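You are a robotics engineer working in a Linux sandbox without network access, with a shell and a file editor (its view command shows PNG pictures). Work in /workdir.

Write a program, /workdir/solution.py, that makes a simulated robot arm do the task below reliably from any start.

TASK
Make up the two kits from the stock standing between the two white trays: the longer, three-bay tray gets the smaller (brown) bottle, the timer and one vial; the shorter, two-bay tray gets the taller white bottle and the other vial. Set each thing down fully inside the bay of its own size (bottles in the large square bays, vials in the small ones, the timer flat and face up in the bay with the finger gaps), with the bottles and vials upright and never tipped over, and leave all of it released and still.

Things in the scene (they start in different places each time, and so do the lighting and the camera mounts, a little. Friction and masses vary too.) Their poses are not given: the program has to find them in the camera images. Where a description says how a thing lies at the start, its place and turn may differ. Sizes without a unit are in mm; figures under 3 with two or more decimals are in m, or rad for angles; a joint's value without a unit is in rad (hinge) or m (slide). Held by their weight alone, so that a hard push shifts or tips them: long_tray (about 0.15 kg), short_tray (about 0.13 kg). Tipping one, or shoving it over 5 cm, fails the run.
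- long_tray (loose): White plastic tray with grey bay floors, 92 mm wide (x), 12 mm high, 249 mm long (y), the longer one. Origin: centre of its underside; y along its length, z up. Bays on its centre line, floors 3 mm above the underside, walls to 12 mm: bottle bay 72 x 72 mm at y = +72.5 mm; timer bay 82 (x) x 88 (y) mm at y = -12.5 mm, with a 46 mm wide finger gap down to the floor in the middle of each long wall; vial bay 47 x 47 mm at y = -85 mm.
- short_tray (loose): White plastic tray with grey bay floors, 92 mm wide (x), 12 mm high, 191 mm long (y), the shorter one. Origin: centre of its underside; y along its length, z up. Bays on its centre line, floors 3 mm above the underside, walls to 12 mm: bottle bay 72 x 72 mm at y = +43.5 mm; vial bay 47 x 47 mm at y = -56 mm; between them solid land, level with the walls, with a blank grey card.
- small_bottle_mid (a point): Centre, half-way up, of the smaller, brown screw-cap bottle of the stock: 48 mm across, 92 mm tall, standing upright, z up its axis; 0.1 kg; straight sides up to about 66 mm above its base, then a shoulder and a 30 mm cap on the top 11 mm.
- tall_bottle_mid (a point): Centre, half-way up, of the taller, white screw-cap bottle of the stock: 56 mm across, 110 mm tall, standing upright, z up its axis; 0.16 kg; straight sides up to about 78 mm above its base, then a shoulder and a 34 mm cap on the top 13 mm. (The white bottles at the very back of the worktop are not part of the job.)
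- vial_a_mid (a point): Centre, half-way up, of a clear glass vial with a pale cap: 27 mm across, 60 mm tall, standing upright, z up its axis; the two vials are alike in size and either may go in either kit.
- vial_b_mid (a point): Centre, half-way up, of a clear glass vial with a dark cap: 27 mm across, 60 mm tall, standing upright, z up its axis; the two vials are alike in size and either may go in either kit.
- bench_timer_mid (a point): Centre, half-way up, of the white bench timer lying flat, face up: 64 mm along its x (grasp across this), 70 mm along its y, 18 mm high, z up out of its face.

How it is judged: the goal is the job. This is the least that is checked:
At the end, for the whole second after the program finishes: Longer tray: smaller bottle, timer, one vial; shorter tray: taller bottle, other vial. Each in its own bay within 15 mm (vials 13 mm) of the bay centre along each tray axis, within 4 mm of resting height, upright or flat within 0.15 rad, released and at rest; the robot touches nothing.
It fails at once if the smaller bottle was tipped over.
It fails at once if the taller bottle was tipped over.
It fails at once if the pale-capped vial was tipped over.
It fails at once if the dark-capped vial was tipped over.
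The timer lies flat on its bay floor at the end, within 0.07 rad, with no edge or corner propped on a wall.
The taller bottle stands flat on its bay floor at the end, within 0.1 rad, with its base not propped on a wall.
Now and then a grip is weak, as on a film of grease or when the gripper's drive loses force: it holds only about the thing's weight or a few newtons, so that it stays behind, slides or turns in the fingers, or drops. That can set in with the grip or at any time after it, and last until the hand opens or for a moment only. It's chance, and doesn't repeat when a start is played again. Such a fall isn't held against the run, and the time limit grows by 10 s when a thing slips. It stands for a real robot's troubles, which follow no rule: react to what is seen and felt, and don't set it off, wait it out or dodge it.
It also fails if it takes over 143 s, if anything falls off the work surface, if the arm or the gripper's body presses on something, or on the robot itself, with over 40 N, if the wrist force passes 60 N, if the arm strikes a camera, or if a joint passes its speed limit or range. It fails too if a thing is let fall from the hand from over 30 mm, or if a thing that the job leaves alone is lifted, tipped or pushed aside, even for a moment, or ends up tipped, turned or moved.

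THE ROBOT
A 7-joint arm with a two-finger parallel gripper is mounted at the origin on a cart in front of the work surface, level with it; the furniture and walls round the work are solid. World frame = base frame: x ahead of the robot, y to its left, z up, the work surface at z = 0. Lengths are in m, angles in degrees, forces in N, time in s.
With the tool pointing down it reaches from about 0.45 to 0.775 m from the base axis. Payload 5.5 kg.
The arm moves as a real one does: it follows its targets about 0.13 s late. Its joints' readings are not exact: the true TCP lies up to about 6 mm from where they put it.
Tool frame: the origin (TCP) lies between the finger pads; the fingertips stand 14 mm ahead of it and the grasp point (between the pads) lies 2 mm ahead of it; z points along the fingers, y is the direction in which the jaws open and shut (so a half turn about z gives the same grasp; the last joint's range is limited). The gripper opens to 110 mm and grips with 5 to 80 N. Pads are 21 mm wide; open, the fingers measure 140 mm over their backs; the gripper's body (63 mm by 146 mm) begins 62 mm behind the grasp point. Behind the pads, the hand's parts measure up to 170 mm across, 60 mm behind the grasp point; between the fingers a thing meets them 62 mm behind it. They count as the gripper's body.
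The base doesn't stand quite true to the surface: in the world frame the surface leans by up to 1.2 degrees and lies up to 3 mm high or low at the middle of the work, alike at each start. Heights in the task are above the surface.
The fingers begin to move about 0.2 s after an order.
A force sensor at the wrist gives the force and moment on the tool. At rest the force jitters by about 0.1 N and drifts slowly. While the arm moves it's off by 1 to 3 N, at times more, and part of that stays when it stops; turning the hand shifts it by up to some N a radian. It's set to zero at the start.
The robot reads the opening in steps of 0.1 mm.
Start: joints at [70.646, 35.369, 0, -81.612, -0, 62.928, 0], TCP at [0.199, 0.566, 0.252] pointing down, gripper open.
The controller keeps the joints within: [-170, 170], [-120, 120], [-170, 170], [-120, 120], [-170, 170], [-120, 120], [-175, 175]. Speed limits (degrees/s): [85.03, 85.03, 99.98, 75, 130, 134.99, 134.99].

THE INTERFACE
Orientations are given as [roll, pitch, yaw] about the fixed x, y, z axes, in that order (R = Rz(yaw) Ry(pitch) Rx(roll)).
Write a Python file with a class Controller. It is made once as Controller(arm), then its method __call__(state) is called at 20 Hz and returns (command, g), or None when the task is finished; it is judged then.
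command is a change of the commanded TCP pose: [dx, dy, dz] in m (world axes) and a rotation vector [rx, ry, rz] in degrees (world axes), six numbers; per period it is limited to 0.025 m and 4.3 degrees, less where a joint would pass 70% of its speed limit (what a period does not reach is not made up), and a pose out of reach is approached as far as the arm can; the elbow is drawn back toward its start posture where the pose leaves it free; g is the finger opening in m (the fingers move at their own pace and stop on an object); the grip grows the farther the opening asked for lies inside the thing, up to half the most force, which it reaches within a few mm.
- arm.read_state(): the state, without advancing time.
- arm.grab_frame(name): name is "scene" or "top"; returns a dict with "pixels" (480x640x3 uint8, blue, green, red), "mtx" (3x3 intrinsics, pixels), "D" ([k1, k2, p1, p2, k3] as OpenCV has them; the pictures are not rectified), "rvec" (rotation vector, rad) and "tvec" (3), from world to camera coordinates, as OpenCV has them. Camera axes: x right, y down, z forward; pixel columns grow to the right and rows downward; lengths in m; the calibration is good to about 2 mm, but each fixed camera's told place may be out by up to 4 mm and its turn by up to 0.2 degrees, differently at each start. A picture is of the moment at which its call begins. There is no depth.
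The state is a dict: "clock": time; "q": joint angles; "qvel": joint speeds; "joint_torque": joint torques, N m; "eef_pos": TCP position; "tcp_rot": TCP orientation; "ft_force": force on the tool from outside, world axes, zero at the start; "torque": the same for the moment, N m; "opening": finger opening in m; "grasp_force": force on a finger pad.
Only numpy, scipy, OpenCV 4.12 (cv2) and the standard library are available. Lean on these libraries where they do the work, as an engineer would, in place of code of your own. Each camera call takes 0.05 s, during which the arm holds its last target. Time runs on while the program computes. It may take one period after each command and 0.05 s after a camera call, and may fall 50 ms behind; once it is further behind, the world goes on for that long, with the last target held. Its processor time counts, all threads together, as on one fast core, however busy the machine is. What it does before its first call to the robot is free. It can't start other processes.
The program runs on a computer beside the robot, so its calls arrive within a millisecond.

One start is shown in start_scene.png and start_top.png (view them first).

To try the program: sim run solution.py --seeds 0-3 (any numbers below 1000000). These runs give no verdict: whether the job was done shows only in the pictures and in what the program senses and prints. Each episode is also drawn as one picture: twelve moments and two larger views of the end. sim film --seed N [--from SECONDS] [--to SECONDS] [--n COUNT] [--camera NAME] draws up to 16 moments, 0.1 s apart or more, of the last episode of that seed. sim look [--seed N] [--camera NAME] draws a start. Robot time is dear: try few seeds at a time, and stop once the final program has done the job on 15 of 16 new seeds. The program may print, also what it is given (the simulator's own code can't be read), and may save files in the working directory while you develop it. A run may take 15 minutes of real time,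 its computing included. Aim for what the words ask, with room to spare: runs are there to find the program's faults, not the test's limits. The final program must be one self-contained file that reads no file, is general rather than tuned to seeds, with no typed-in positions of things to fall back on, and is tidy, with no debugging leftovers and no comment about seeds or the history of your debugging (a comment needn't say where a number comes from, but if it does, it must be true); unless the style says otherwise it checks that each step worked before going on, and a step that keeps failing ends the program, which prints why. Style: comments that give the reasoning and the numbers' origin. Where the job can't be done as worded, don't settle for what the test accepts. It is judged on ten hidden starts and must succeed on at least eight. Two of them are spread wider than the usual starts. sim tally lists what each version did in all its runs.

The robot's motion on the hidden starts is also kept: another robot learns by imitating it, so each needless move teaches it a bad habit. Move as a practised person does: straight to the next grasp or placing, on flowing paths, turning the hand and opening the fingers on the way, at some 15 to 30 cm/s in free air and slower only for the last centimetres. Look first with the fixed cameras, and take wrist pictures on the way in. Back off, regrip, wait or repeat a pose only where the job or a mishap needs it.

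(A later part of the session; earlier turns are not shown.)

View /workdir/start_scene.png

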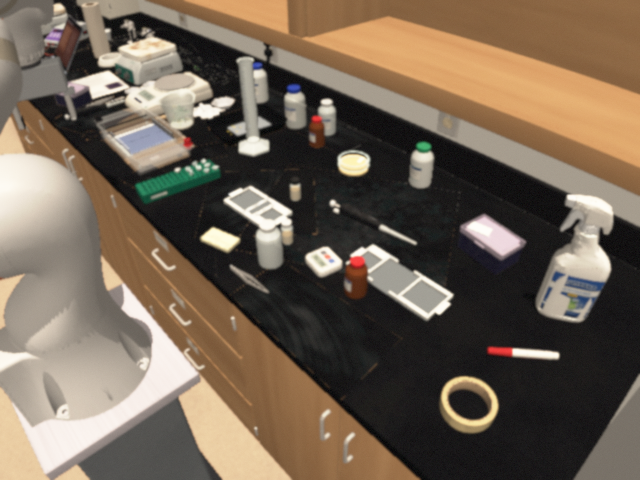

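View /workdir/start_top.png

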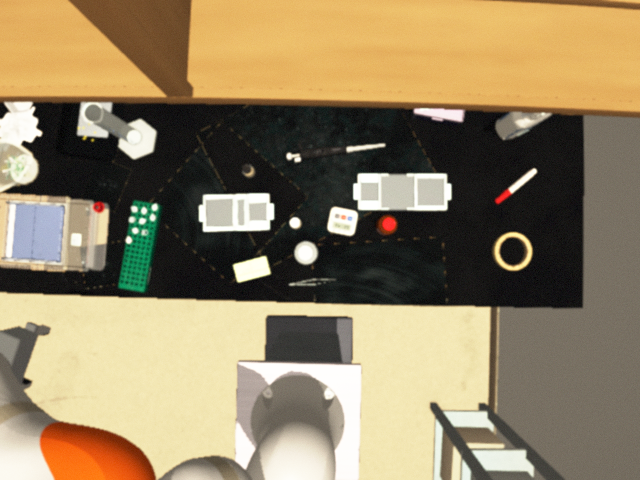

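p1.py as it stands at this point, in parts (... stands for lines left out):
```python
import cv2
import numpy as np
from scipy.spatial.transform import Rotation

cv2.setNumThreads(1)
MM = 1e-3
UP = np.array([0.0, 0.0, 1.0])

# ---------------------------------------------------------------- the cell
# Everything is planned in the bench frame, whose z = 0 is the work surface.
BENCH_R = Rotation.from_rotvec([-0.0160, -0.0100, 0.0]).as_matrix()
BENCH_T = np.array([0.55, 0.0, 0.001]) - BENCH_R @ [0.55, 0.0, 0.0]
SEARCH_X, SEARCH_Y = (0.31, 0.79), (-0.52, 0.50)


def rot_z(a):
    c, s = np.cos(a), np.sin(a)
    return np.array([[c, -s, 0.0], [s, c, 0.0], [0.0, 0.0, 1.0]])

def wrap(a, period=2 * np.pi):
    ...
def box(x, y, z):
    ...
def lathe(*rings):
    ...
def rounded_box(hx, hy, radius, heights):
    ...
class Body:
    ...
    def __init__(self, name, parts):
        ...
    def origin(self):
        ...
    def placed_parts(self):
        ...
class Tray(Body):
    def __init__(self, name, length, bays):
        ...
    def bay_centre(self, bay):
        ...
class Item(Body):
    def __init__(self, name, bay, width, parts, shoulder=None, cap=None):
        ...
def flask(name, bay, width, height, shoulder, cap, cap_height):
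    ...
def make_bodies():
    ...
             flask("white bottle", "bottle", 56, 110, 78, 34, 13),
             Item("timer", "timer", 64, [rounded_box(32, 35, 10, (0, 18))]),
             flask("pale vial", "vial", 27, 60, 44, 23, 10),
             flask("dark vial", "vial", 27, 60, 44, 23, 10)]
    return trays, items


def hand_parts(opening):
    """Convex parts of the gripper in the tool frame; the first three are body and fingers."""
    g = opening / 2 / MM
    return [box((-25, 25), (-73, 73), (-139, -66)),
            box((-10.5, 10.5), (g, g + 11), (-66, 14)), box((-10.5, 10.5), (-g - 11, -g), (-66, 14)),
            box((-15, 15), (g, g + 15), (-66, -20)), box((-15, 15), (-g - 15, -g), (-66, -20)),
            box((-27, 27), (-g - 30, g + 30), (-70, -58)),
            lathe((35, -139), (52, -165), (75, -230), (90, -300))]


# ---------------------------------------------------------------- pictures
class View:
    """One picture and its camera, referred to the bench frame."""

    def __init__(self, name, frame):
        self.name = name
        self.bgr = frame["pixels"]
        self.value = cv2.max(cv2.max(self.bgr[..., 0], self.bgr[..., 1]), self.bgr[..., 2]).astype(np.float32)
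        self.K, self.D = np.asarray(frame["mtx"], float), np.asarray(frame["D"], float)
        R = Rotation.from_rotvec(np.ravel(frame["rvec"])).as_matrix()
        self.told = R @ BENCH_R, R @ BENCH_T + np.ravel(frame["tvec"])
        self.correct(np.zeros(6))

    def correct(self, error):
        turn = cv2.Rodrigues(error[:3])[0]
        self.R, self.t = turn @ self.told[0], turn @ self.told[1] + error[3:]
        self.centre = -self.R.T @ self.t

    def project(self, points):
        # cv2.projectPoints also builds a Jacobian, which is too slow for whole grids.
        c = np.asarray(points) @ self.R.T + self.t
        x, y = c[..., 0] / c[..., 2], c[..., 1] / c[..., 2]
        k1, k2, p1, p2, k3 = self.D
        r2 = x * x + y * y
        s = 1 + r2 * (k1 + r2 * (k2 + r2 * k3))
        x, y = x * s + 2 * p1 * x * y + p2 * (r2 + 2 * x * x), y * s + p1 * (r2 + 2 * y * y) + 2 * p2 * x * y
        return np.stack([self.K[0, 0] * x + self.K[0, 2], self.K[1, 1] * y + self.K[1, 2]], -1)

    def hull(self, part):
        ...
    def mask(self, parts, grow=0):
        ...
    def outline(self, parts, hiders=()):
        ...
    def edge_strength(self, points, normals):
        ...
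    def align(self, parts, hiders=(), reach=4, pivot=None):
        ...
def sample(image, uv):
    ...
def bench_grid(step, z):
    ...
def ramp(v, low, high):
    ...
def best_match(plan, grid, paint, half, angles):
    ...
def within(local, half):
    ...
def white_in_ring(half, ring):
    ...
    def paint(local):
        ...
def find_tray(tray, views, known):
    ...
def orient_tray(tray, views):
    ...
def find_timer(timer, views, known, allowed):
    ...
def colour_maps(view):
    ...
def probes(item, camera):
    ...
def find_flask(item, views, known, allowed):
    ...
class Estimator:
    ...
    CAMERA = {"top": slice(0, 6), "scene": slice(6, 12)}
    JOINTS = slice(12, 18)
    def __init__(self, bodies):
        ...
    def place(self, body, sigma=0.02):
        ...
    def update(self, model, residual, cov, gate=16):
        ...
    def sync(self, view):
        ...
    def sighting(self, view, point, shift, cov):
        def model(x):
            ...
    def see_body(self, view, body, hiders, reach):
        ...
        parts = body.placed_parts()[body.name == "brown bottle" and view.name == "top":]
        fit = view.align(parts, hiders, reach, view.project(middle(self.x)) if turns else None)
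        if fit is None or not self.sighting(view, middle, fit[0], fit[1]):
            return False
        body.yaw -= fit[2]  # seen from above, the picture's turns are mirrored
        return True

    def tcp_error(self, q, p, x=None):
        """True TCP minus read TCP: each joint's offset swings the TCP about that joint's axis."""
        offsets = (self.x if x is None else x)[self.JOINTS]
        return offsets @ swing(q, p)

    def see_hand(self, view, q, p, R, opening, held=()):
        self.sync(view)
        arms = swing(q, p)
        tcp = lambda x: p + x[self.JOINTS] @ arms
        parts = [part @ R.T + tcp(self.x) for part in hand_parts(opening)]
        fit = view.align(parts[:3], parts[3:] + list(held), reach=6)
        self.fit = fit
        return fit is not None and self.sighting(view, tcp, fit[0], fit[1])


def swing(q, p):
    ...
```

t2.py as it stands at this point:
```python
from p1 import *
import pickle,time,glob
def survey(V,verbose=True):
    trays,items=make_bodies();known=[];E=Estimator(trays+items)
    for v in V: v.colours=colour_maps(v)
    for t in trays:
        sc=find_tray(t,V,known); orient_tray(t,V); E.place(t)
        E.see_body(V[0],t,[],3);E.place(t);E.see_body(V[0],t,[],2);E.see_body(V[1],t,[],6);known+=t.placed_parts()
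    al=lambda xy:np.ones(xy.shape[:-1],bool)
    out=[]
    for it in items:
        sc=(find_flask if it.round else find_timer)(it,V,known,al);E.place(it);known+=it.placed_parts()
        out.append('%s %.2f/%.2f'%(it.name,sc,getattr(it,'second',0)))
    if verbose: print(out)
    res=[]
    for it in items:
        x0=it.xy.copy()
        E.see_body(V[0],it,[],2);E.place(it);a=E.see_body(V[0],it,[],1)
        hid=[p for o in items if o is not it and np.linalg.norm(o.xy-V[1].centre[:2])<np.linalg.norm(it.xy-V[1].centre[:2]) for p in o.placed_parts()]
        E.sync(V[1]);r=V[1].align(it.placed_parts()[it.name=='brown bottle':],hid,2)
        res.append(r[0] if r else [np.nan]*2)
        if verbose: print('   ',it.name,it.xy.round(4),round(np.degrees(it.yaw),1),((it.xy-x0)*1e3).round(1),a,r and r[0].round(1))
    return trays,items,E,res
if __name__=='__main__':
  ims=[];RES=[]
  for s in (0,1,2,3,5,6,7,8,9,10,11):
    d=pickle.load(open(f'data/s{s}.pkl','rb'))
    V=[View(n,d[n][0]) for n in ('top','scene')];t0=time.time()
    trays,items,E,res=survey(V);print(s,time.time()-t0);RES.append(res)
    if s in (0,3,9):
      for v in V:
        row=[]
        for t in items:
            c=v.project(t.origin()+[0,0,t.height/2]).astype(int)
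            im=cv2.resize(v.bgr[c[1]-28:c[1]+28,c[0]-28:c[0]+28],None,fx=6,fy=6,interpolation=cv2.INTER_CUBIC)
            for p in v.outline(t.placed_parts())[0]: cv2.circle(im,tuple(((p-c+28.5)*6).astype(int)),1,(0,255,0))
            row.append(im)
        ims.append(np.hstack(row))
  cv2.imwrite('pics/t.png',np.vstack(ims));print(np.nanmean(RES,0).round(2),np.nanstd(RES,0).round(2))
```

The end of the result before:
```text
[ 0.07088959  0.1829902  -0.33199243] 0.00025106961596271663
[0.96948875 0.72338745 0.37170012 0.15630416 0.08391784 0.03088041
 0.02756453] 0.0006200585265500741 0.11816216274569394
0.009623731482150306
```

```bash
cd /workdir; python3 - <<'E'
s=open('p1.py').read()
a=s.index('def hand_parts');b=s.index('# ---------------------------------------------------------------- pictures')
s=s[:a]+'''def hand_parts(opening):
    """Convex parts of the gripper in the tool frame, as fitted to pictures of it. The first three
    (housing, fingers) have crisp outlines; black pads, slides and wrist only hide what is behind."""
    g, mirror = opening / 2 / MM, [1, -1, 1]
    finger = np.vstack([box((-10.5, 10.5), (g + 2, g + 15), (14,)), box((-12, 12), (g + 2, g + 15), (-60,))])
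    pad = box((-10.5, 10.5), (g, g + 2), (-14, 14))
    slide = box((-23, 23), (g - 5, g + 30), (-63, -58))
    return [box((-23, 23), (-73, 73), (-134, -62.5)), finger, finger * mirror,
            pad, pad * mirror, slide, slide * mirror, lathe((35, -134), (52, -165), (75, -230), (90, -300))]


'''+s[b:]
a=s.index('def swing')
s=s[:a]
s=s.replace('''        offsets = (self.x if x is None else x)[self.JOINTS]
        return offsets @ swing(q, p)
''','''        return self.x[self.JOINTS] @ jacobian(q, p)[:6, :3]
''').replace("def tcp_error(self, q, p, x=None)","def tcp_error(self, q, p)").replace("arms = swing(q, p)","arms = jacobian(q, p)[:6, :3]")
s=s.replace('''# ---------------------------------------------------------------- pictures''','''def joint_frames(q):
    """Each joint's place and axis. The link lengths are the LBR iiwa 14's; they reproduce the start
    pose in the task sheet."""
    R, at, places, axes = np.eye(3), np.zeros(3), [], []
    y = np.array([0.0, 1.0, 0.0])
    for angle, rise, axis in zip(np.radians(q), (0, 0.36, 0, 0.42, 0, 0.40, 0), (UP, y, UP, -y, UP, y, UP)):
        at = at + rise * R[:, 2]
        places.append(at)
        axes.append(R @ axis)
        R = R @ cv2.Rodrigues(angle * axis)[0]
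    return np.array(places), np.array(axes)


def jacobian(q, p):
    """One row per joint: the shift of the point p and the turn of the hand per radian."""
    places, axes = joint_frames(q)
    return np.c_[np.cross(axes, p - places), axes]


def arm_parts(q):
    """Generous hulls round the upper arm and the forearm, to tell what they hide."""
    ball = lathe((60, -75), (100, 0), (60, 75))
    places = (joint_frames(q)[0] - BENCH_T) @ BENCH_R
    return [np.vstack([ball + places[i], ball + places[j]]) for i, j in ((0, 1), (1, 3), (3, 5))]


# ---------------------------------------------------------------- pictures''')
s=s.replace("see_hand(self, view, q, p, R, opening, held=())","see_hand(self, view, q, p, R, opening, hiders)").replace("parts[3:] + list(held), reach=6","parts[3:] + hiders, reach=6")
s=s.replace('''        self.K, self.D =''','''        self._colours = None
        self.K, self.D =''').replace('''    def project(self''','''    @property
    def colours(self):
        if self._colours is None:
            self._colours = colour_maps(self)
        return self._colours

    def project(self''')
open('p1.py','w').write(s)
E
sed -i '/v.colours=/d' t2.py
cat > p2.py <<'E'


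# ---------------------------------------------------------------- clearances
# A pose is [x, y, z, yaw, tilt] of the TCP. At yaw 0 the jaws open along y. Tilt is about the jaw
# axis, so the pads stay upright and an upright thing stays upright; positive tilt leans the wrist
# toward the hand's -x.
TOOL_DOWN = np.diag([-1.0, 1.0, -1.0])


def tool_rotation(pose):
    return Rotation.from_euler("ZY", [pose[3], -pose[4]]).as_matrix() @ TOOL_DOWN


def top_points(body, xy=None, z=None, yaw=None):
    """Points over a body's upper surfaces. Everything reaches in from above, so these suffice."""
    if isinstance(body, Tray):
        x, y = np.meshgrid(np.linspace(-1, 1, 11) * body.half[0], np.linspace(-1, 1, 25) * body.half[1])
        points = np.c_[x.ravel(), y.ravel()]
        rims = [points, [[s, t * (body.half[1] + 0.012)] for s in (-0.02, 0, 0.02) for t in (-1, 1)]]
        edge = np.linspace(-0.5, 0.5, 7)
        for at, wide, long in body.bays.values():
            rims += [[[s * wide, at + e * long], [e * wide, at + s * long]] for s in (-0.5, 0.5) for e in edge]
        points = np.vstack(rims)
        for bay, (at, wide, long) in body.bays.items():
            points = points[~within(points - [0, at], np.array([wide, long]) / 2 - 1e-5)]
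            if bay == "timer":
                points = points[np.abs(points[:, 1] - at) > 0.0229]
        points = np.c_[points, np.full(len(points), body.height)]
    elif body.round:
        r, cap, top = body.width / 2 / MM, body.cap / 2 / MM, body.height / MM
        points = np.vstack([lathe((r, body.shoulder / MM + 8))[::1 if r > 20 else 2], lathe((cap, top))[::2]])
    else:
        x, y = np.meshgrid(np.linspace(-32, 32, 7), np.linspace(-35, 35, 7))
        points = MM * np.c_[x.ravel(), y.ravel(), np.full(x.size, 18)]
    xy, z, yaw = (body.xy, body.z, body.yaw) if xy is None else (xy, z, yaw)
    return points @ rot_z(yaw).T + [*xy, z]


def clearance(poses, opening, points, load=None):
    """Distance from the hand at each pose (rows) to each point (columns), with two more columns for
    the shelf and the arm's reach. `load` is (item, TCP height over its base, its yaw in the hand)."""
    x, y, z, yaw, tilt = (c[:, None] for c in np.atleast_2d(poses).astype(np.float32).T)
    half = np.reshape(opening, (-1, 1)).astype(np.float32) / 2
    px, py, pz = points.astype(np.float32).T
    dx, dy, dz = px - x, py - y, pz - z
    u, v = dx * np.cos(yaw) + dy * np.sin(yaw), dy * np.cos(yaw) - dx * np.sin(yaw)
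    wide, back = np.abs(u * np.cos(tilt) + dz * np.sin(tilt)), dz * np.cos(tilt) - u * np.sin(tilt)
    across = np.abs(v)
    beyond = lambda *gaps: np.sqrt(sum(np.maximum(g, 0) ** 2 for g in gaps))
    # Fingers and housing, with the task sheet's sizes.
    d = np.minimum(beyond(wide - 0.012, np.abs(across - half - 0.0075) - 0.0075, -0.014 - back),
                   beyond(wide - 0.0315, across - np.maximum(0.073, half + 0.030), 0.058 - back))
    if load:
        item, grip, turn = load
        if item.round:
            d = np.minimum(d, beyond(np.hypot(u, v) - item.width / 2, -grip - dz))
        else:
            a, b = u * np.cos(turn) + v * np.sin(turn), v * np.cos(turn) - u * np.sin(turn)
            d = np.minimum(d, beyond(np.abs(a) - 0.032, np.abs(b) - 0.035, -grip - dz))
    lean_x, lean_y = -np.sin(tilt) * np.cos(yaw), -np.sin(tilt) * np.sin(yaw)
    # The wrist meets the shelf like a ball of 70 mm radius, 0.29 m behind the TCP (found by touch).
    shelf = beyond(SHELF_FRONT - x - 0.29 * lean_x, SHELF_UNDERSIDE - z - 0.29 * np.cos(tilt)) - 0.070
    # With the elbow at its 120 degree limit the wrist, 0.269 m behind the TCP, is 0.41 m from the shoulder.
    span = np.sqrt((x + 0.269 * lean_x) ** 2 + (y + 0.269 * lean_y) ** 2 + (z + 0.269 * np.cos(tilt) - 0.36) ** 2)
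    return np.hstack([d, shelf, np.minimum(span - 0.41, 0.80 - span)])


def find_clutter(top, bodies):
    """Points on whatever else lies about. One view gives no heights: 22 mm covers the flat things
    among the stock, 70 mm the racks and boxes beyond the trays."""
    grid = bench_grid(3 * MM, 0.01)
    known = top.mask([p for b in bodies for p in b.placed_parts()], 3)
    lit = sample(top.colours["pale"] * (1 - known), top.project(grid)) > 0.5
    lit = cv2.morphologyEx(lit.astype(np.uint8), cv2.MORPH_OPEN, np.ones((2, 2), np.uint8))
    lit = cv2.dilate(lit, np.ones((3, 3), np.uint8))
    points = grid[::3, ::3][lit[::3, ::3] > 0]
    ys = np.concatenate([p[:, 1] for b in bodies for p in b.placed_parts()])
    points[:, 2] = np.where((points[:, 1] < ys.min()) | (points[:, 1] > ys.max()), 0.07, 0.022)
    return points


# ---------------------------------------------------------------- which thing next, and how to hold it
FLOOR = 3 * MM        # bay floors above the bench
CARRY = 30 * MM       # a carried thing clears trays and timer, yet has little way to fall
ROOM = 12 * MM        # clearance beyond which more is no better
RELEASE_GAP = 7 * MM  # each finger backs off this far to let go
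# Flasks are held on their straight sides just above the middle: they hang stably, and can slide a
# long way before they leave the pads. On the timer the fingertips stay 5 mm above the bench.
GRIP_HEIGHT = {"brown bottle": 0.050, "white bottle": 0.062, "pale vial": 0.034, "dark vial": 0.034, "timer": 0.019}
TILTS = np.radians([0, 9, -9, 17, -17, 25, -25, 33, -33])

Plan = namedtuple("Plan", "cost item tray pick place width gap turn")


def crowding(gap):
    """Price of a clearance, in seconds of motion that would be worth spending to avoid it."""
    return np.maximum((ROOM - gap) / (4 * MM), 0) ** 2 + 1000 * (gap < 1.5 * MM)


class Transfer:
    """All the ways of taking one item to one tray, with their clearance to each possible obstacle."""

    def __init__(self, item, tray, obstacles, camera):
        self.item, self.tray, self.goal = item, tray, tray.bay_centre(item.bay)
        if item.round:
            pick_yaws, place_yaws = np.radians(np.arange(0, 180, 15)), np.radians(np.arange(0, 360, 15))
            self.widths = np.full(len(pick_yaws), item.width)
        else:
            # Across its 64 mm side, or failing that its 70 mm side, which also fits the 82 mm bay.
            pick_yaws, place_yaws = item.yaw + np.radians([90, 0]), tray.yaw + np.radians([90, 270])
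            self.widths = np.array([item.width, 0.070])
        self.pick = self.poses(item.xy, item.z, pick_yaws)
        self.place = self.poses(self.goal, FLOOR, place_yaws)
        self.gaps = MM * np.array([12, 7])
        self.pick_room = [self.rooms(self.pick, self.widths + 2 * g, obstacles) for g in self.gaps]
        self.place_room = self.rooms(self.place, np.full(len(place_yaws), self.widths.max() + 2 * RELEASE_GAP), obstacles)
        self.turns = wrap(place_yaws - pick_yaws[:, None])
        # Jaws across the scene camera's line of sight leave the thing visible between them, and jaws
        # across the tray suit every bay.
        sight = np.arctan2(*(item.xy - camera[:2])[::-1])
        habit = 0.3 * np.sin(pick_yaws - sight) ** 2 + 0.15 * np.cos(pick_yaws) ** 2 + 3 * (self.widths > item.width)
        self.base = (habit[:, None] + 0.4 * self.turns ** 2)[..., None] + 5 * TILTS ** 2 + 0.3 * (TILTS != 0)
        self.in_the_way = {key: self.blocks(points) for key, points in obstacles.items() if key}

    def poses(self, xy, z, yaws):
        # A tilted fingertip's corner hangs lower.
        rise = lambda tilt: max(0.0105 * abs(np.sin(tilt)) + 0.014 * (np.cos(tilt) - 1), 0)
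        return np.array([[[*xy, z + GRIP_HEIGHT[self.item.name] + rise(t), yaw, t] for t in TILTS] for yaw in yaws])

    def rooms(self, poses, openings, obstacles):
        flat, openings = poses.reshape(-1, 5), np.repeat(openings, len(TILTS))
        rooms = {}
        for key, points in obstacles.items():
            near = points[np.linalg.norm(points[:, :2] - flat[0, :2], axis=1) < 0.13]
            room = clearance(flat, openings, near).min(1)
            if key is None:
                # The shelf and the reach must also allow for the way in and out, above the thing.
                above = flat + [0, 0, self.item.height + 0.026 - GRIP_HEIGHT[self.item.name], 0, 0]
                room = np.minimum(room, clearance(above, openings, near[:0]).min(1) - 3 * MM)
            rooms[key] = room.reshape(poses.shape[:2])
        return rooms

    def blocks(self, points):
        """Whether these points force the carry into a detour."""
        line = np.linspace(self.item.xy, self.goal, 25)
        tall = points[points[:, 2] > CARRY]
        return len(tall) > 0 and cdist(line, tall[:, :2]).min() < self.item.width / 2 + 0.025

    def best(self, present):
        """The cheapest way, given the keys of the obstacles that are there at the time."""
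        least = lambda rooms: np.min([rooms[k] for k in (None, *present)], axis=0)
        pick = np.array([crowding(least(r)) + crowding(g) for r, g in zip(self.pick_room, self.gaps)])
        cost = self.base + pick[:, :, None] + crowding(least(self.place_room))
        g, i, j, t = np.unravel_index(cost.argmin(), cost.shape)
        place = self.place[j, t].copy()
        place[3] = self.pick[i, t, 3] + self.turns[i, j]
        total = cost.min() + np.linalg.norm(self.goal - self.item.xy) / 0.2 + 0.8 * sum(self.in_the_way[k] for k in present)
        return Plan(total, self.item, self.tray, self.pick[i, t].copy(), place, self.widths[i], self.gaps[g],
                    self.item.yaw - self.pick[i, t, 3])


def plan_job(todo, fixed, hand_xy, camera):
    """The order, vial assignment and grasps of least cost. `todo` maps each item to its possible trays."""
    obstacles = {None: fixed}
    for item, trays in todo.items():
        obstacles[item, None] = top_points(item)
        for tray in trays:
            obstacles[item, tray] = top_points(item, tray.bay_centre(item.bay), FLOOR, tray.yaw)
    transfers = [Transfer(item, tray, {k: v for k, v in obstacles.items() if not k or k[0] is not item}, camera)
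                 for item, trays in todo.items() for tray in trays]

    @functools.cache
    def options(done):
        left = [item for item in todo if all(item is not d for d, _ in done)]
        return [(t, t.best([*done, *((item, None) for item in left if item is not t.item)])) for t in transfers
                if t.item in left and all((d.bay, tray) != (t.item.bay, t.tray) for d, tray in done)]

    @functools.cache
    def rest(done, at):
        best = (np.inf if len(done) < len(todo) else 0.0, [])
        for transfer, plan in options(done):
            cost, later = rest(done | {(plan.item, plan.tray)}, tuple(transfer.goal))
            cost += plan.cost + np.linalg.norm(plan.item.xy - at) / 0.25
            if cost < best[0]:
                best = (cost, [plan, *later])
        return best

    return rest(frozenset(), tuple(hand_xy))[1]


def nearest_half_turn(plan, yaw):
    """Of the equal grasps half a turn apart, the nearest that keeps the last joint within 160 degrees."""
    choices = []
    for k in range(-4, 5):
        pick, place = (p * [1, 1, 1, 1, (-1) ** k] + [0, 0, 0, k * np.pi, 0] for p in (plan.pick, plan.place))
        wound = max(abs(np.arctan2(p[1], p[0]) - p[3]) for p in (pick, place))
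        cost = abs(pick[3] - yaw) + 10 * max(wound - np.radians(120), 0)
        choices.append((cost, plan._replace(pick=pick, place=place, turn=plan.turn - k * np.pi)))
    return min(choices, key=lambda c: c[0])[1]


# ---------------------------------------------------------------- paths
PERIOD = 0.05


def ramp_time(distance, speed, accel):
    return distance / speed + speed / accel if distance > speed ** 2 / accel else 2 * np.sqrt(distance / accel)


def ease(t, duration, blend):
    """0 to 1 over `duration`: the speed rises and falls in half cosines that last `blend`."""
    duration = max(duration, 1e-3)
    blend = min(blend, duration / 2)
    t = np.clip(t, 0, duration)
    rising = lambda s: np.where(s < blend, s / 2 - blend / (2 * np.pi) * np.sin(np.pi * s / blend), s - blend / 2)
    return np.where(t < duration / 2, rising(t), duration - blend - rising(duration - t)) / (duration - blend)


class Route:
    """Rise, cross and descend as three overlapping strokes: the lowest, straightest and most rounded
    that keeps its distance from everything."""

    def __init__(self, start, goal, openings, points, load=None, lowest=0.0, speed=0.28):
        self.start, self.goal, self.openings, self.load, self.speed = start, goal, openings, load, speed
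        self.points = points[cdist(points[:, :2], np.linspace(start[:2], goal[:2], 10)).min(1) < 0.22]
        # Whatever is close at either end anyway may stay nearly that close.
        ends = clearance([start, goal], openings, self.points, load).min(0)
        self.need = np.minimum(ends - 1.5 * MM, 8 * MM if load else 14 * MM)
        self.clear = self.find_crossing(max(lowest, start[2], goal[2]))
        if self.clear:
            self.find_timing()

    def curve(self, bends):
        """A cubic from start to goal whose inner control points are pushed sideways."""
        a, b = self.start[:2], self.goal[:2]
        side = np.array([a[1] - b[1], b[0] - a[0]]) / max(np.linalg.norm(b - a), 1e-6)
        u = np.linspace(0, 1, 40)[:, None]
        xy = a + (b - a) * u + 3 * u * (1 - u) * ((1 - u) * bends[0] + u * bends[1]) * side
        return xy, np.r_[0, np.cumsum(np.linalg.norm(np.diff(xy, axis=0), axis=1) + 1e-9)]

    def crossing(self, s, z):
        xy, arc = self.track
        angles = self.start[3:] + np.outer(s, self.goal[3:] - self.start[3:])
        return np.c_[np.interp(s * arc[-1], arc, xy[:, 0]), np.interp(s * arc[-1], arc, xy[:, 1]), z + 0 * s, angles]

    def free(self, poses, opening):
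        near = np.append(self.points[:, 2] > poses[:, 2].min() - (0.08 if self.load else 0.035), [True, True])
        return np.all(clearance(poses, opening, self.points[near[:-2]], self.load) >= self.need[near])

    def find_crossing(self, lowest):
        # Height costs an empty hand only time; with a load it is how far the thing could fall.
        price = 4.0 if self.load else 1.0
        bends = (-0.14, -0.06, 0, 0.06, 0.14)
        tracks = [self.curve((a, b)) for a in bends for b in bends if a * b >= 0]
        tries = [(track[1][-1] + price * rise, rise, k) for k, track in enumerate(tracks)
                 for rise in np.arange(0, 0.14, 0.013)]
        s = np.linspace(0, 1, 25)
        for _, rise, k in sorted(tries):
            self.track, self.height = tracks[k], lowest + rise
            poses = self.crossing(s, self.height)
            if self.free(poses, self.openings[0]) and (self.load or self.free(poses, self.openings[1])):
                return True
        return False

    def find_timing(self):
        turn = np.abs(self.goal[3:] - self.start[3:]).sum()
        self.cross_time = max(ramp_time(self.track[1][-1], self.speed, 0.55), ramp_time(turn, 1.1, 2.5))
        self.up_time = ramp_time(self.height - self.start[2], 0.25, 0.7)
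        self.down_time = ramp_time(self.height - self.goal[2], 0.22, 0.3 if self.load else 0.6)
        self.lead, self.overlap = self.up_time, 0.0
        # A load is up far enough to be checked before it moves sideways.
        for lead in np.arange(0.6 * self.up_time if self.load else 0, self.up_time, PERIOD):
            if self.timing_free(lead, 0.0, 0, self.up_time):
                break
        lead = self.lead
        for overlap in np.arange(min(self.down_time - 0.25, self.cross_time), 0, -PERIOD):
            end = lead + self.cross_time
            if self.timing_free(lead, overlap, end - overlap, end):
                break

    def timing_free(self, lead, overlap, t0, t1):
        before = self.lead, self.overlap
        self.lead, self.overlap = lead, overlap
        t = np.linspace(t0, t1, 14)
        if self.free(self.poses(t), self.opening(t)):
            return True
        self.lead, self.overlap = before
        return False

    @property
    def descent_start(self):
        return self.lead + self.cross_time - self.overlap

    @property
    def duration(self):
        return max(self.descent_start + self.down_time, self.lead + self.cross_time, self.up_time)

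    def progress(self, t):
        return ease(t - self.lead, self.cross_time, 0.5)

    def poses(self, t):
        t = np.atleast_1d(t)
        z = (self.start[2] + (self.height - self.start[2]) * ease(t, self.up_time, 0.35)
             + (self.goal[2] - self.height) * ease(t - self.descent_start, self.down_time, 0.45))
        return self.crossing(self.progress(t), z)

    def opening(self, t):
        """The fingers change over once the hand is up."""
        return np.where(t < self.up_time, *self.openings)
E
cat > p3.py <<'E'


# ---------------------------------------------------------------- the job
class Failure(Exception):
    """The job cannot go on."""


class Controller:
    """The job is written as generators that yield one (command, opening) per control period."""

    # Share of each of the last steps that the arm has still to make (fitted to recorded moves).
    LAG = np.array([0.97, 0.72, 0.37, 0.16, 0.08, 0.03, 0.03])
    JOINT_SPEED = np.radians([85, 85, 100, 75, 130, 135, 135])

    def __init__(self, arm):
        self.arm = arm
        self.trays, self.items = make_bodies()
        self.estimator = Estimator(self.trays + self.items)
        self.read(arm.read_state())
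        x_axis = self.R[:, 0]
        self.pose = np.r_[self.p, np.arctan2(-x_axis[1], -x_axis[0]), 0.0]  # where the true TCP is wanted
        self.target_p, self.target_R = self.p, self.R                       # the arm's own target
        self.bias = np.zeros(3)                                             # TCP error now allowed for
        self.steps = deque([np.zeros(6)] * len(self.LAG), len(self.LAG))
        self.step_time = self.now
        self.g = min(self.state["opening"], 0.11)
        self.placed = {}
        self.program = self.job()

    def __call__(self, state):
        self.read(state)
        try:
            return next(self.program, None)
        except Failure as failure:
            print(f"Stopped: {failure}")
            return None

    def read(self, state):
        self.state, self.now, self.q = state, state["clock"], np.asarray(state["q"])
        self.p = BENCH_R.T @ (np.asarray(state["eef_pos"]) - BENCH_T)
        self.R = BENCH_R.T @ Rotation.from_euler("xyz", state["tcp_rot"], degrees=True).as_matrix()
        self.force = np.asarray(state["ft_force"])

    def note(self, *a):
        pass

    # ---- moving

    def step_to(self, pose):
        p, R = pose[:3] - self.bias, tool_rotation(pose)
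        return np.r_[p - self.target_p, cv2.Rodrigues(R @ self.target_R.T)[0].ravel()]

    def overload(self, step):
        """A step as a share of what one period allows; the arm would drop anything beyond 1."""
        joints = np.linalg.pinv(jacobian(self.q, self.p).T) @ step
        return max(np.abs(joints / self.JOINT_SPEED).max() / (0.66 * PERIOD),
                   np.linalg.norm(step[:3]) / 0.0245, np.linalg.norm(step[3:]) / np.radians(4.2))

    def command(self, pose):
        for _ in range(min(round((self.now - self.step_time) / PERIOD) - 1, len(self.LAG))):
            self.steps.appendleft(np.zeros(6))
        # The arm's target cannot be read, only summed up. Should the arm be far from where its lag
        # explains, part of a step was dropped, and the sum is put right.
        pending = self.LAG @ np.array(self.steps)
        lost_p = self.p + pending[:3] - self.target_p
        lost_R = cv2.Rodrigues(self.R @ self.target_R.T)[0].ravel() + pending[3:]
        if np.linalg.norm(lost_p) > 1.5 * MM:
            self.target_p = self.target_p + 0.3 * lost_p
            self.note('lost', lost_p)
        if np.linalg.norm(lost_R) > np.radians(0.7):
            self.target_R = cv2.Rodrigues(0.3 * lost_R)[0] @ self.target_R
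            self.note('lostR', lost_R)
        step = self.step_to(pose)
        step /= max(self.overload(step), 1)
        self.pose, self.step_time = pose, self.now
        self.target_p, self.target_R = self.target_p + step[:3], cv2.Rodrigues(step[3:])[0] @ self.target_R
        self.steps.appendleft(step)
        return np.r_[BENCH_R @ step[:3], np.degrees(BENCH_R @ step[3:])], float(self.g)

    def hold(self, seconds):
        for _ in range(round(seconds / PERIOD)):
            yield self.command(self.pose)

    def halt(self, rise=0.0):
        """Pull the target back to where the arm is, so that it stops without running on."""
        return self.command(np.r_[self.p + self.bias + rise * UP, self.pose[3:]])

    def obstacles(self, without=None):
        return np.vstack([self.clutter] + [top_points(b) for b in self.trays + self.items if b is not without])

    def follow(self, route, goal_now, pictures, look):
        """Yield the time along a route after setting self.order, the command for that period. The
        goal and the TCP error follow the estimate as the pictures taken on the way improve it."""
        t, shift, pictures = 0.0, np.zeros(3), deque(pictures)
        while True:
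            pause = 0
            if pictures and t >= pictures[0]:
                pictures.popleft()
                look()
                pause += 1
            # A picture costs a period; the steps on either side of it make that up.
            pause += bool(pictures) and t + 1.01 * PERIOD * (1 + 0.5 * pause) >= pictures[0]
            dt = PERIOD * (1 + 0.5 * pause)
            if t > route.lead:
                shift += 0.25 * (goal_now() - route.goal[:3] - shift)
                self.bias += 0.25 * (self.estimator.tcp_error(self.q, self.p) - self.bias)
            at = lambda s: route.poses(s)[0] + np.r_[shift * route.progress(s), 0, 0]
            t += dt / max(self.overload(self.step_to(at(t + dt))), 1)
            yield t, at(t)

    # ---- looking

    def picture(self, name):
        self.read(self.arm.read_state())
        view = self.estimator.sync(View(name, self.arm.grab_frame(name)))
        view.state = self.state
        self.note('frame', view)
        return view

    def sight_hand(self, view, held=()):
        hiders = [*held, *arm_parts(self.q)[:2]]
        ok = self.estimator.see_hand(view, self.q, self.p, self.R, self.state["opening"], hiders)
        self.note('hand', ok, self.estimator.fit and self.estimator.fit[0])

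    def in_front(self, view, body):
        distance = lambda b: np.linalg.norm(b.origin() + b.height / 2 * UP - view.centre)
        return [p for item in self.items if item is not body and item.xy is not None
                and (isinstance(body, Tray) or distance(item) < distance(body)) for p in item.placed_parts()]

    def measure(self, body, views, scene_reach=2):
        """Refine a body's place: the top view on its own first, then both views into the filter."""
        top, scene = views
        for reach in (3, 1):
            self.estimator.place(body)
            seen = self.estimator.see_body(top, body, self.in_front(top, body), reach)
        self.estimator.see_body(scene, body, self.in_front(scene, body), scene_reach)
        self.estimator.sync(top)
        return seen

    def survey(self):
        views = self.picture("top"), self.picture("scene")
        known = []
        for tray in self.trays:
            score = find_tray(tray, views, known)
            orient_tray(tray, views)
            if score < 0.5 or not self.measure(tray, views, scene_reach=7):
                raise Failure(f"cannot find the {tray.name}")
            known += tray.placed_parts()
        anywhere = lambda xy: np.ones(xy.shape[:-1], bool)
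        for item in self.items:
            score = (find_flask if item.round else find_timer)(item, views, known, anywhere)
            self.note('score', item.name, score)
            if score < 0.2:
                raise Failure(f"cannot find the {item.name}")
            known += item.placed_parts()
        for item in self.items:
            self.measure(item, views)
        self.clutter = find_clutter(views[0], self.trays + self.items)
        self.camera = views[1].centre

    # ---- the steps of the job

    def plan(self):
        long_tray, short_tray = self.trays
        homes = {"brown bottle": [long_tray], "timer": [long_tray], "white bottle": [short_tray]}
        free = [t for t in self.trays if all(i.bay != "vial" or at is not t for i, at in self.placed.items())]
        todo = {item: homes.get(item.name, free) for item in self.items if item not in self.placed}
        fixed = np.vstack([self.clutter] + [top_points(b) for b in self.trays + list(self.placed)])
        return plan_job(todo, fixed, self.pose[:2], self.camera)

    def approach(self, plan):
        item = plan.item
        route = Route(self.pose, plan.pick, (self.g, plan.width + 2 * plan.gap), self.obstacles())
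        if not route.clear:
            raise Failure(f"no clear way to the {item.name}")
        self.note('route', route)
        look = lambda: self.sight_hand(self.picture("scene"))
        pictures = np.arange(route.duration - 0.55, route.up_time, -0.45)[:3][::-1]
        for t, pose in self.follow(route, lambda: np.r_[item.xy, plan.pick[2]], pictures, look):
            self.g = route.opening(t)
            yield self.command(pose)
            if t >= route.duration:
                break

    def grip(self, plan):
        while self.state["grasp_force"] < 12 and self.g > plan.width - 0.006:
            self.g -= 0.004 if self.g > plan.width + 0.005 else 0.002 if self.g > plan.width - 0.001 else 0.0003
            yield self.command(self.pose)
        yield from self.hold(0.1)

    def carry(self, plan):
        item, tray = plan.item, plan.tray
        q0, p0, yaw0 = self.q, self.p, self.pose[3]

        def goal_now():
            offset = p0 + self.estimator.tcp_error(q0, p0) - item.origin()
            return np.r_[tray.bay_centre(item.bay), FLOOR + 3 * MM] + rot_z(plan.place[3] - yaw0) @ offset

        grip = plan.pick[2] - item.z
        route = Route(self.pose, np.r_[goal_now(), plan.place[3:]], (plan.width, plan.width), self.obstacles(item),
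                      (item, grip, plan.turn), CARRY + grip, 0.22)
        if not route.clear:
            raise Failure(f"no clear way for the {item.name}")
        self.note('route', route)
        look = lambda: self.sight_hand(self.picture("scene"))
        pictures = np.arange(0.3, route.duration - 0.2, 0.3)
        rest = self.force[2]
        for t, pose in self.follow(route, goal_now, pictures, look):
            if t < route.descent_start:
                rest += 0.2 * (self.force[2] - rest)
            elif self.force[2] - rest > 3.5:
                self.note('touch', self.p + self.estimator.tcp_error(self.q, self.p) - goal_now() + 3 * MM * UP)
                yield self.halt(0.2 * MM)
                break
            if self.state["grasp_force"] < 1:
                self.note('dropped')
                yield self.halt()
                yield from self.hold(0.5)
                self.picture("scene")
                raise Failure("dropped")
            creep = 0.010 * max(t - route.duration + 0.15, 0)
            if creep > 0.012:
                break
            yield self.command(pose - [0, 0, creep, 0, 0])
        self.g = plan.width + 2 * RELEASE_GAP
        yield from self.hold(0.25)
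        item.xy, item.z, item.yaw = tray.bay_centre(item.bay), FLOOR, plan.place[3] + plan.turn
        self.estimator.place(item, 3 * MM)
        self.placed[item] = tray

    def job(self):
        self.survey()
        plans = self.plan()
        self.read(self.arm.read_state())
        for plan in plans:
            plan = nearest_half_turn(plan, self.pose[3])
            self.note('plan', plan)
            yield from self.approach(plan)
            yield from self.grip(plan)
            yield from self.carry(plan)
        goal = self.pose.copy()
        goal[2] = plan.item.height + 0.04
        route = Route(self.pose, goal, (self.g, self.g), self.obstacles())
        for t, pose in self.follow(route, lambda: goal[:3], [], None):
            yield self.command(pose)
            if t >= route.up_time:
                break
        yield from self.hold(0.15)
E
python3 - <<'E'
s=open('/workdir/p1.py').read()
s=s.replace("import cv2\nimport numpy as np\n","import functools\nfrom collections import deque, namedtuple\n\nimport cv2\nimport numpy as np\nfrom scipy.spatial.distance import cdist\n")
s=s.replace("SEARCH_X, SEARCH_Y =","SHELF_FRONT, SHELF_UNDERSIDE = 0.717, 0.364\nSEARCH_X, SEARCH_Y =").rstrip()+"\n"
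open('/workdir/p1.py','w').write(s)
E
cat > devtail.py <<'E'

import pickle, time, zlib
_Base = Controller
class Controller(_Base):
    def __init__(s, arm):
        s.log=[]; s.notes=[]; s.frames=[]; s.key=None
        class A:
            def read_state(a): return arm.read_state()
            def grab_frame(a,n):
                st=arm.read_state(); f=arm.grab_frame(n); s.frames.append((n,st,f,s.estimator.x.copy()))
                if s.key is None: s.key='%08x'%zlib.crc32(np.array(f['tvec']).tobytes()); print('KEY',s.key)
                return f
        super().__init__(A())
    def note(s,k,*a):
        f=lambda v:np.round(np.array(v)*1e3,1)
        if k=='frame': return
        if k=='plan':
            p=a[0];print('%.2f plan %s -> %s cost %.1f pick %s place %s yaw %s tilt %.0f gap %.0f'%(s.now,p.item.name,p.tray.name,p.cost,f(p.pick[:2]),f(p.place[:2]),np.degrees([p.pick[3],p.place[3]]).round(),np.degrees(p.pick[4]),p.gap*1e3))
            s.notes.append((s.now,k,(p.item.name,p.item.xy.copy(),p.item.yaw,p.pick,p.place,p.turn)));return
        if k=='route':
            r=a[0];a=('h %.3f len %.2f/%.2f T %.2f lead %.2f ov %.2f'%(r.height,r.track[1][-1],np.linalg.norm(r.goal[:2]-r.start[:2]),r.duration,r.lead,r.overlap),)
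        if k in('touch','lost'): a=(f(a[0]),)+a[1:]
        s.notes.append((s.now,k,a))
        if k not in('hand','route','score'): print('%.2f'%s.now,k,*a)
    def __call__(s,st):
        r=super().__call__(st)
        s.log.append((st,s.pose.copy(),s.g))
        if r is None:
            for n in('top','scene'): s.arm.grab_frame(n)
            B={b.name:(b.xy,b.z,b.yaw) for b in s.trays+s.items}
            pickle.dump((s.log,s.notes,s.frames,B),open('/workdir/runs/%s.pkl'%s.key,'wb'))
        return r
E
cat > run.sh <<'E'
cd /workdir; mkdir -p runs; cat p1.py p2.py p3.py > full.py; cat full.py devtail.py > dev.py
sim run dev.py --seeds $1 > out.txt; cat out.txt
awk '/^seed [0-9]+: /{s=$2;gsub(":","",s)} /KEY/{print "mv runs/"$2".pkl runs/r"s".pkl"}' out.txt | sh
E
cat > fake.py <<'E'
# kinematic dry run on saved pictures (no robot time)
import sys,pickle,time,numpy as np
exec(open('p1.py').read()+open('p2.py').read()+open('p3.py').read())
for s in [int(a) for a in sys.argv[1:]]:
    d=pickle.load(open(f'data/s{s}.pkl','rb'))
    class A:
        def read_state(a): return d['state']
        def grab_frame(a,n): return d[n][0]
    c=Controller(A());t0=time.time();c.survey();t1=time.time();pl=c.plan();print(s,'survey %.2f plan %.2f'%(t1-t0,time.time()-t1),len(c.clutter))
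    for p in pl:
        p=nearest_half_turn(p,c.pose[3]);it=p.item;t0=time.time()
        r=Route(c.pose,p.pick,(c.g,p.width+2*p.gap),c.obstacles());t1=time.time()
        g=p.pick[2];r2=Route(p.pick,p.place+[0,0,.003,0,0],(p.width,p.width),c.obstacles(it),(it,g,p.turn),CARRY+g,.22);t2=time.time()
        D=lambda r:'h %.3f len %.2f/%.2f T %.2f ld %.2f ov %.2f'%(r.height,r.track[1][-1],np.linalg.norm(r.goal[:2]-r.start[:2]),r.duration,r.lead,r.overlap) if r.clear else 'BLOCKED'
        print('  %-12s %-5s c %.1f yaw %s tilt %3.0f gap %2.0f | %s %.0fms | %s %.0fms'%(it.name,p.tray.name[:5],p.cost,np.degrees([p.pick[3],p.place[3]]).round(),np.degrees(p.pick[4]),p.gap*1e3,D(r),(t1-t0)*1e3,D(r2),(t2-t1)*1e3))
        c.pose=p.place;c.g=p.width+2*RELEASE_GAP;it.xy,it.z,it.yaw=p.place[:2],FLOOR,p.place[3]+p.turn
E
python3 fake.py 0 1 2 3 5 6 7 8 9 10 11
```

```text
0 survey 0.38 plan 0.04 636
  pale vial    long  c 5622.2 yaw [90. 90.] tilt  33 gap 12 | h 0.289 len 0.60/0.60 T 3.70 ld 0.00 ov 0.46 8ms | BLOCKED 31ms
  dark vial    short c 5621.3 yaw [90. 90.] tilt -33 gap 12 | BLOCKED 24ms | BLOCKED 30ms
  timer        long  c 5058.0 yaw [101.  97.] tilt  33 gap 12 | BLOCKED 23ms | BLOCKED 36ms
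  white bottle short c 5848.6 yaw [90. 90.] tilt  33 gap 12 | BLOCKED 21ms | h 0.212 len 0.46/0.46 T 3.69 ld 0.95 ov 1.12 22ms
  brown bottle long  c 2.3 yaw [45. 45.] tilt   0 gap 12 | h 0.146 len 0.15/0.15 T 2.60 ld 0.67 ov 0.56 11ms | h 0.080 len 0.48/0.44 T 3.07 ld 0.25 ov 0.32 8ms
1 survey 0.33 plan 0.04 604
  pale vial    short c 5622.5 yaw [90. 90.] tilt  33 gap 12 | h 0.289 len 0.60/0.60 T 3.70 ld 0.00 ov 0.46 7ms | BLOCKED 34ms
  timer        long  c 5059.0 yaw [59. 98.] tilt  33 gap 12 | BLOCKED 25ms | BLOCKED 34ms
  brown bottle long  c 1.4 yaw [60. 60.] tilt   0 gap 12 | h 0.102 len 0.20/0.20 T 1.81 ld 0.00 ov 0.34 6ms | h 0.080 len 0.28/0.28 T 2.17 ld 0.25 ov 0.32 2ms
  dark vial    long  c 5620.9 yaw [90. 90.] tilt  33 gap 12 | BLOCKED 22ms | BLOCKED 29ms
  white bottle short c 5849.6 yaw [90. 90.] tilt  33 gap 12 | BLOCKED 21ms | h 0.212 len 0.66/0.66 T 4.61 ld 0.95 ov 1.12 27ms
2 survey 0.32 plan 0.04 627
  pale vial    long  c 5622.2 yaw [90. 90.] tilt  33 gap 12 | h 0.289 len 0.60/0.60 T 3.70 ld 0.00 ov 0.46 7ms | BLOCKED 31ms
  timer        long  c 5058.7 yaw [80. 83.] tilt  33 gap 12 | BLOCKED 25ms | BLOCKED 40ms
  dark vial    short c 5622.2 yaw [90. 90.] tilt -33 gap 12 | BLOCKED 24ms | BLOCKED 32ms
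  brown bottle long  c 2.0 yaw [60. 60.] tilt   0 gap 12 | h 0.128 len 0.17/0.17 T 1.94 ld 0.25 ov 0.47 10ms | h 0.093 len 0.38/0.38 T 2.68 ld 0.30 ov 0.45 9ms
  white bottle short c 5849.6 yaw [90. 90.] tilt  33 gap 12 | BLOCKED 21ms | h 0.212 len 0.67/0.67 T 4.65 ld 0.95 ov 1.12 22ms
3 survey 0.32 plan 0.04 585
  pale vial    short c 5622.4 yaw [90. 90.] tilt -33 gap 12 | h 0.263 len 0.60/0.60 T 3.69 ld 0.00 ov 0.34 5ms | BLOCKED 33ms
  brown bottle long  c 1.9 yaw [60. 60.] tilt   0 gap 12 | h 0.128 len 0.18/0.18 T 1.89 ld 0.20 ov 0.47 10ms | h 0.080 len 0.38/0.37 T 2.61 ld 0.25 ov 0.32 4ms
  white bottle short c 5850.2 yaw [90. 90.] tilt  33 gap 12 | BLOCKED 21ms | h 0.212 len 0.63/0.63 T 4.46 ld 0.95 ov 1.12 24ms
  timer        long  c 5058.4 yaw [56. 91.] tilt -33 gap 12 | BLOCKED 22ms | BLOCKED 36ms
  dark vial    long  c 5620.4 yaw [90. 90.] tilt -33 gap 12 | BLOCKED 23ms | BLOCKED 29ms
5 survey 0.36 plan 0.04 568
  pale vial    short c 5622.3 yaw [90. 90.] tilt -33 gap 12 | h 0.263 len 0.60/0.60 T 3.69 ld 0.00 ov 0.34 5ms | BLOCKED 31ms
  white bottle short c 5849.7 yaw [90. 90.] tilt  33 gap 12 | BLOCKED 21ms | h 0.212 len 0.52/0.52 T 3.97 ld 0.95 ov 1.12 23ms
  dark vial    long  c 5621.3 yaw [90. 90.] tilt  33 gap 12 | BLOCKED 21ms | BLOCKED 35ms
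  timer        long  c 5057.9 yaw [76. 83.] tilt  33 gap 12 | BLOCKED 26ms | BLOCKED 37ms
  brown bottle long  c 1.5 yaw [60. 60.] tilt   0 gap 12 | h 0.102 len 0.38/0.38 T 2.10 ld 0.00 ov 0.34 10ms | h 0.093 len 0.29/0.29 T 2.27 ld 0.30 ov 0.45 8ms
6 survey 0.31 plan 0.04 554
  pale vial    long  c 5622.4 yaw [90. 90.] tilt  33 gap 12 | h 0.289 len 0.60/0.60 T 3.70 ld 0.00 ov 0.46 7ms | BLOCKED 32ms
  white bottle short c 5849.5 yaw [90. 90.] tilt  33 gap 12 | BLOCKED 21ms | h 0.212 len 0.48/0.48 T 3.77 ld 0.95 ov 1.12 22ms
  timer        long  c 5058.3 yaw [72. 88.] tilt  33 gap 12 | BLOCKED 20ms | BLOCKED 35ms
  dark vial    short c 5620.5 yaw [90. 90.] tilt  33 gap 12 | BLOCKED 22ms | BLOCKED 29ms
  brown bottle long  c 2.4 yaw [45. 45.] tilt   0 gap 12 | h 0.128 len 0.14/0.14 T 2.18 ld 0.25 ov 0.47 9ms | h 0.093 len 0.47/0.47 T 3.08 ld 0.30 ov 0.45 8ms
7 survey 0.32 plan 0.04 579
  white bottle short c 5850.9 yaw [90. 90.] tilt  33 gap 12 | h 0.276 len 0.60/0.60 T 3.45 ld 0.00 ov 0.52 5ms | h 0.212 len 0.60/0.60 T 4.33 ld 0.95 ov 1.12 26ms
  pale vial    short c 5621.5 yaw [90. 90.] tilt  33 gap 12 | BLOCKED 21ms | BLOCKED 31ms
  timer        long  c 5059.1 yaw [76. 94.] tilt -33 gap 12 | BLOCKED 23ms | BLOCKED 34ms
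  brown bottle long  c 1.2 yaw [60. 60.] tilt   0 gap 12 | h 0.063 len 0.17/0.14 T 1.81 ld 0.05 ov 0.04 5ms | h 0.080 len 0.22/0.22 T 1.90 ld 0.25 ov 0.32 2ms
  dark vial    long  c 5620.6 yaw [75. 75.] tilt -33 gap 12 | BLOCKED 20ms | BLOCKED 28ms
8 survey 0.30 plan 0.04 612
  pale vial    long  c 5621.9 yaw [75. 75.] tilt -33 gap 12 | h 0.263 len 0.60/0.60 T 3.69 ld 0.00 ov 0.34 5ms | BLOCKED 31ms
  timer        long  c 5058.6 yaw [73. 97.] tilt  33 gap 12 | BLOCKED 23ms | BLOCKED 35ms
  dark vial    short c 5621.8 yaw [90. 90.] tilt  33 gap 12 | BLOCKED 23ms | BLOCKED 28ms
  brown bottle long  c 1.8 yaw [60. 60.] tilt   0 gap 12 | h 0.128 len 0.22/0.22 T 1.94 ld 0.25 ov 0.47 10ms | h 0.093 len 0.36/0.36 T 2.61 ld 0.30 ov 0.45 8ms
  white bottle short c 5849.1 yaw [90. 90.] tilt  33 gap 12 | BLOCKED 20ms | h 0.212 len 0.56/0.56 T 4.16 ld 0.95 ov 1.12 21ms
9 survey 0.31 plan 0.04 597
  white bottle short c 5850.2 yaw [90. 90.] tilt -33 gap 12 | h 0.263 len 0.60/0.60 T 3.44 ld 0.00 ov 0.46 4ms | h 0.212 len 0.45/0.45 T 3.66 ld 0.95 ov 1.12 23ms
  brown bottle long  c 3.1 yaw [60. 60.] tilt   0 gap 12 | h 0.146 len 0.11/0.11 T 2.36 ld 0.67 ov 0.56 8ms | h 0.093 len 0.61/0.61 T 3.71 ld 0.30 ov 0.45 9ms
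  pale vial    short c 5620.8 yaw [90. 90.] tilt  33 gap 12 | BLOCKED 20ms | BLOCKED 29ms
  timer        long  c 5058.6 yaw [117.  94.] tilt -33 gap 12 | BLOCKED 23ms | BLOCKED 35ms
  dark vial    long  c 5620.7 yaw [75. 75.] tilt -33 gap 12 | BLOCKED 23ms | BLOCKED 29ms
10 survey 0.32 plan 0.04 601
  pale vial    short c 5622.1 yaw [90. 90.] tilt -33 gap 12 | h 0.263 len 0.60/0.60 T 3.69 ld 0.00 ov 0.34 5ms | BLOCKED 28ms
  white bottle short c 5849.4 yaw [90. 90.] tilt  33 gap 12 | BLOCKED 21ms | h 0.212 len 0.47/0.47 T 3.72 ld 0.95 ov 1.12 22ms
  dark vial    long  c 5620.8 yaw [90. 90.] tilt  33 gap 12 | BLOCKED 20ms | BLOCKED 31ms
  timer        long  c 5057.4 yaw [82. 84.] tilt  33 gap 12 | BLOCKED 23ms | BLOCKED 36ms
  brown bottle long  c 0.4 yaw [75. 75.] tilt   0 gap 12 | h 0.063 len 0.17/0.16 T 1.47 ld 0.10 ov 0.04 4ms | h 0.080 len 0.08/0.08 T 1.27 ld 0.25 ov 0.32 2ms
11 survey 0.31 plan 0.04 569
  pale vial    short c 5622.7 yaw [90. 90.] tilt -33 gap 12 | h 0.263 len 0.60/0.60 T 3.69 ld 0.00 ov 0.34 4ms | BLOCKED 29ms
  white bottle short c 5850.2 yaw [90. 90.] tilt  33 gap 12 | BLOCKED 19ms | h 0.212 len 0.62/0.62 T 4.41 ld 0.95 ov 1.12 21ms
  dark vial    long  c 5621.0 yaw [90. 90.] tilt  33 gap 12 | BLOCKED 19ms | BLOCKED 31ms
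  timer        long  c 5057.9 yaw [120.  82.] tilt  33 gap 12 | BLOCKED 23ms | BLOCKED 34ms
  brown bottle long  c 0.5 yaw [60. 60.] tilt   0 gap 12 | h 0.102 len 0.17/0.17 T 1.56 ld 0.00 ov 0.34 6ms | h 0.080 len 0.09/0.09 T 1.31 ld 0.25 ov 0.32 2ms
```

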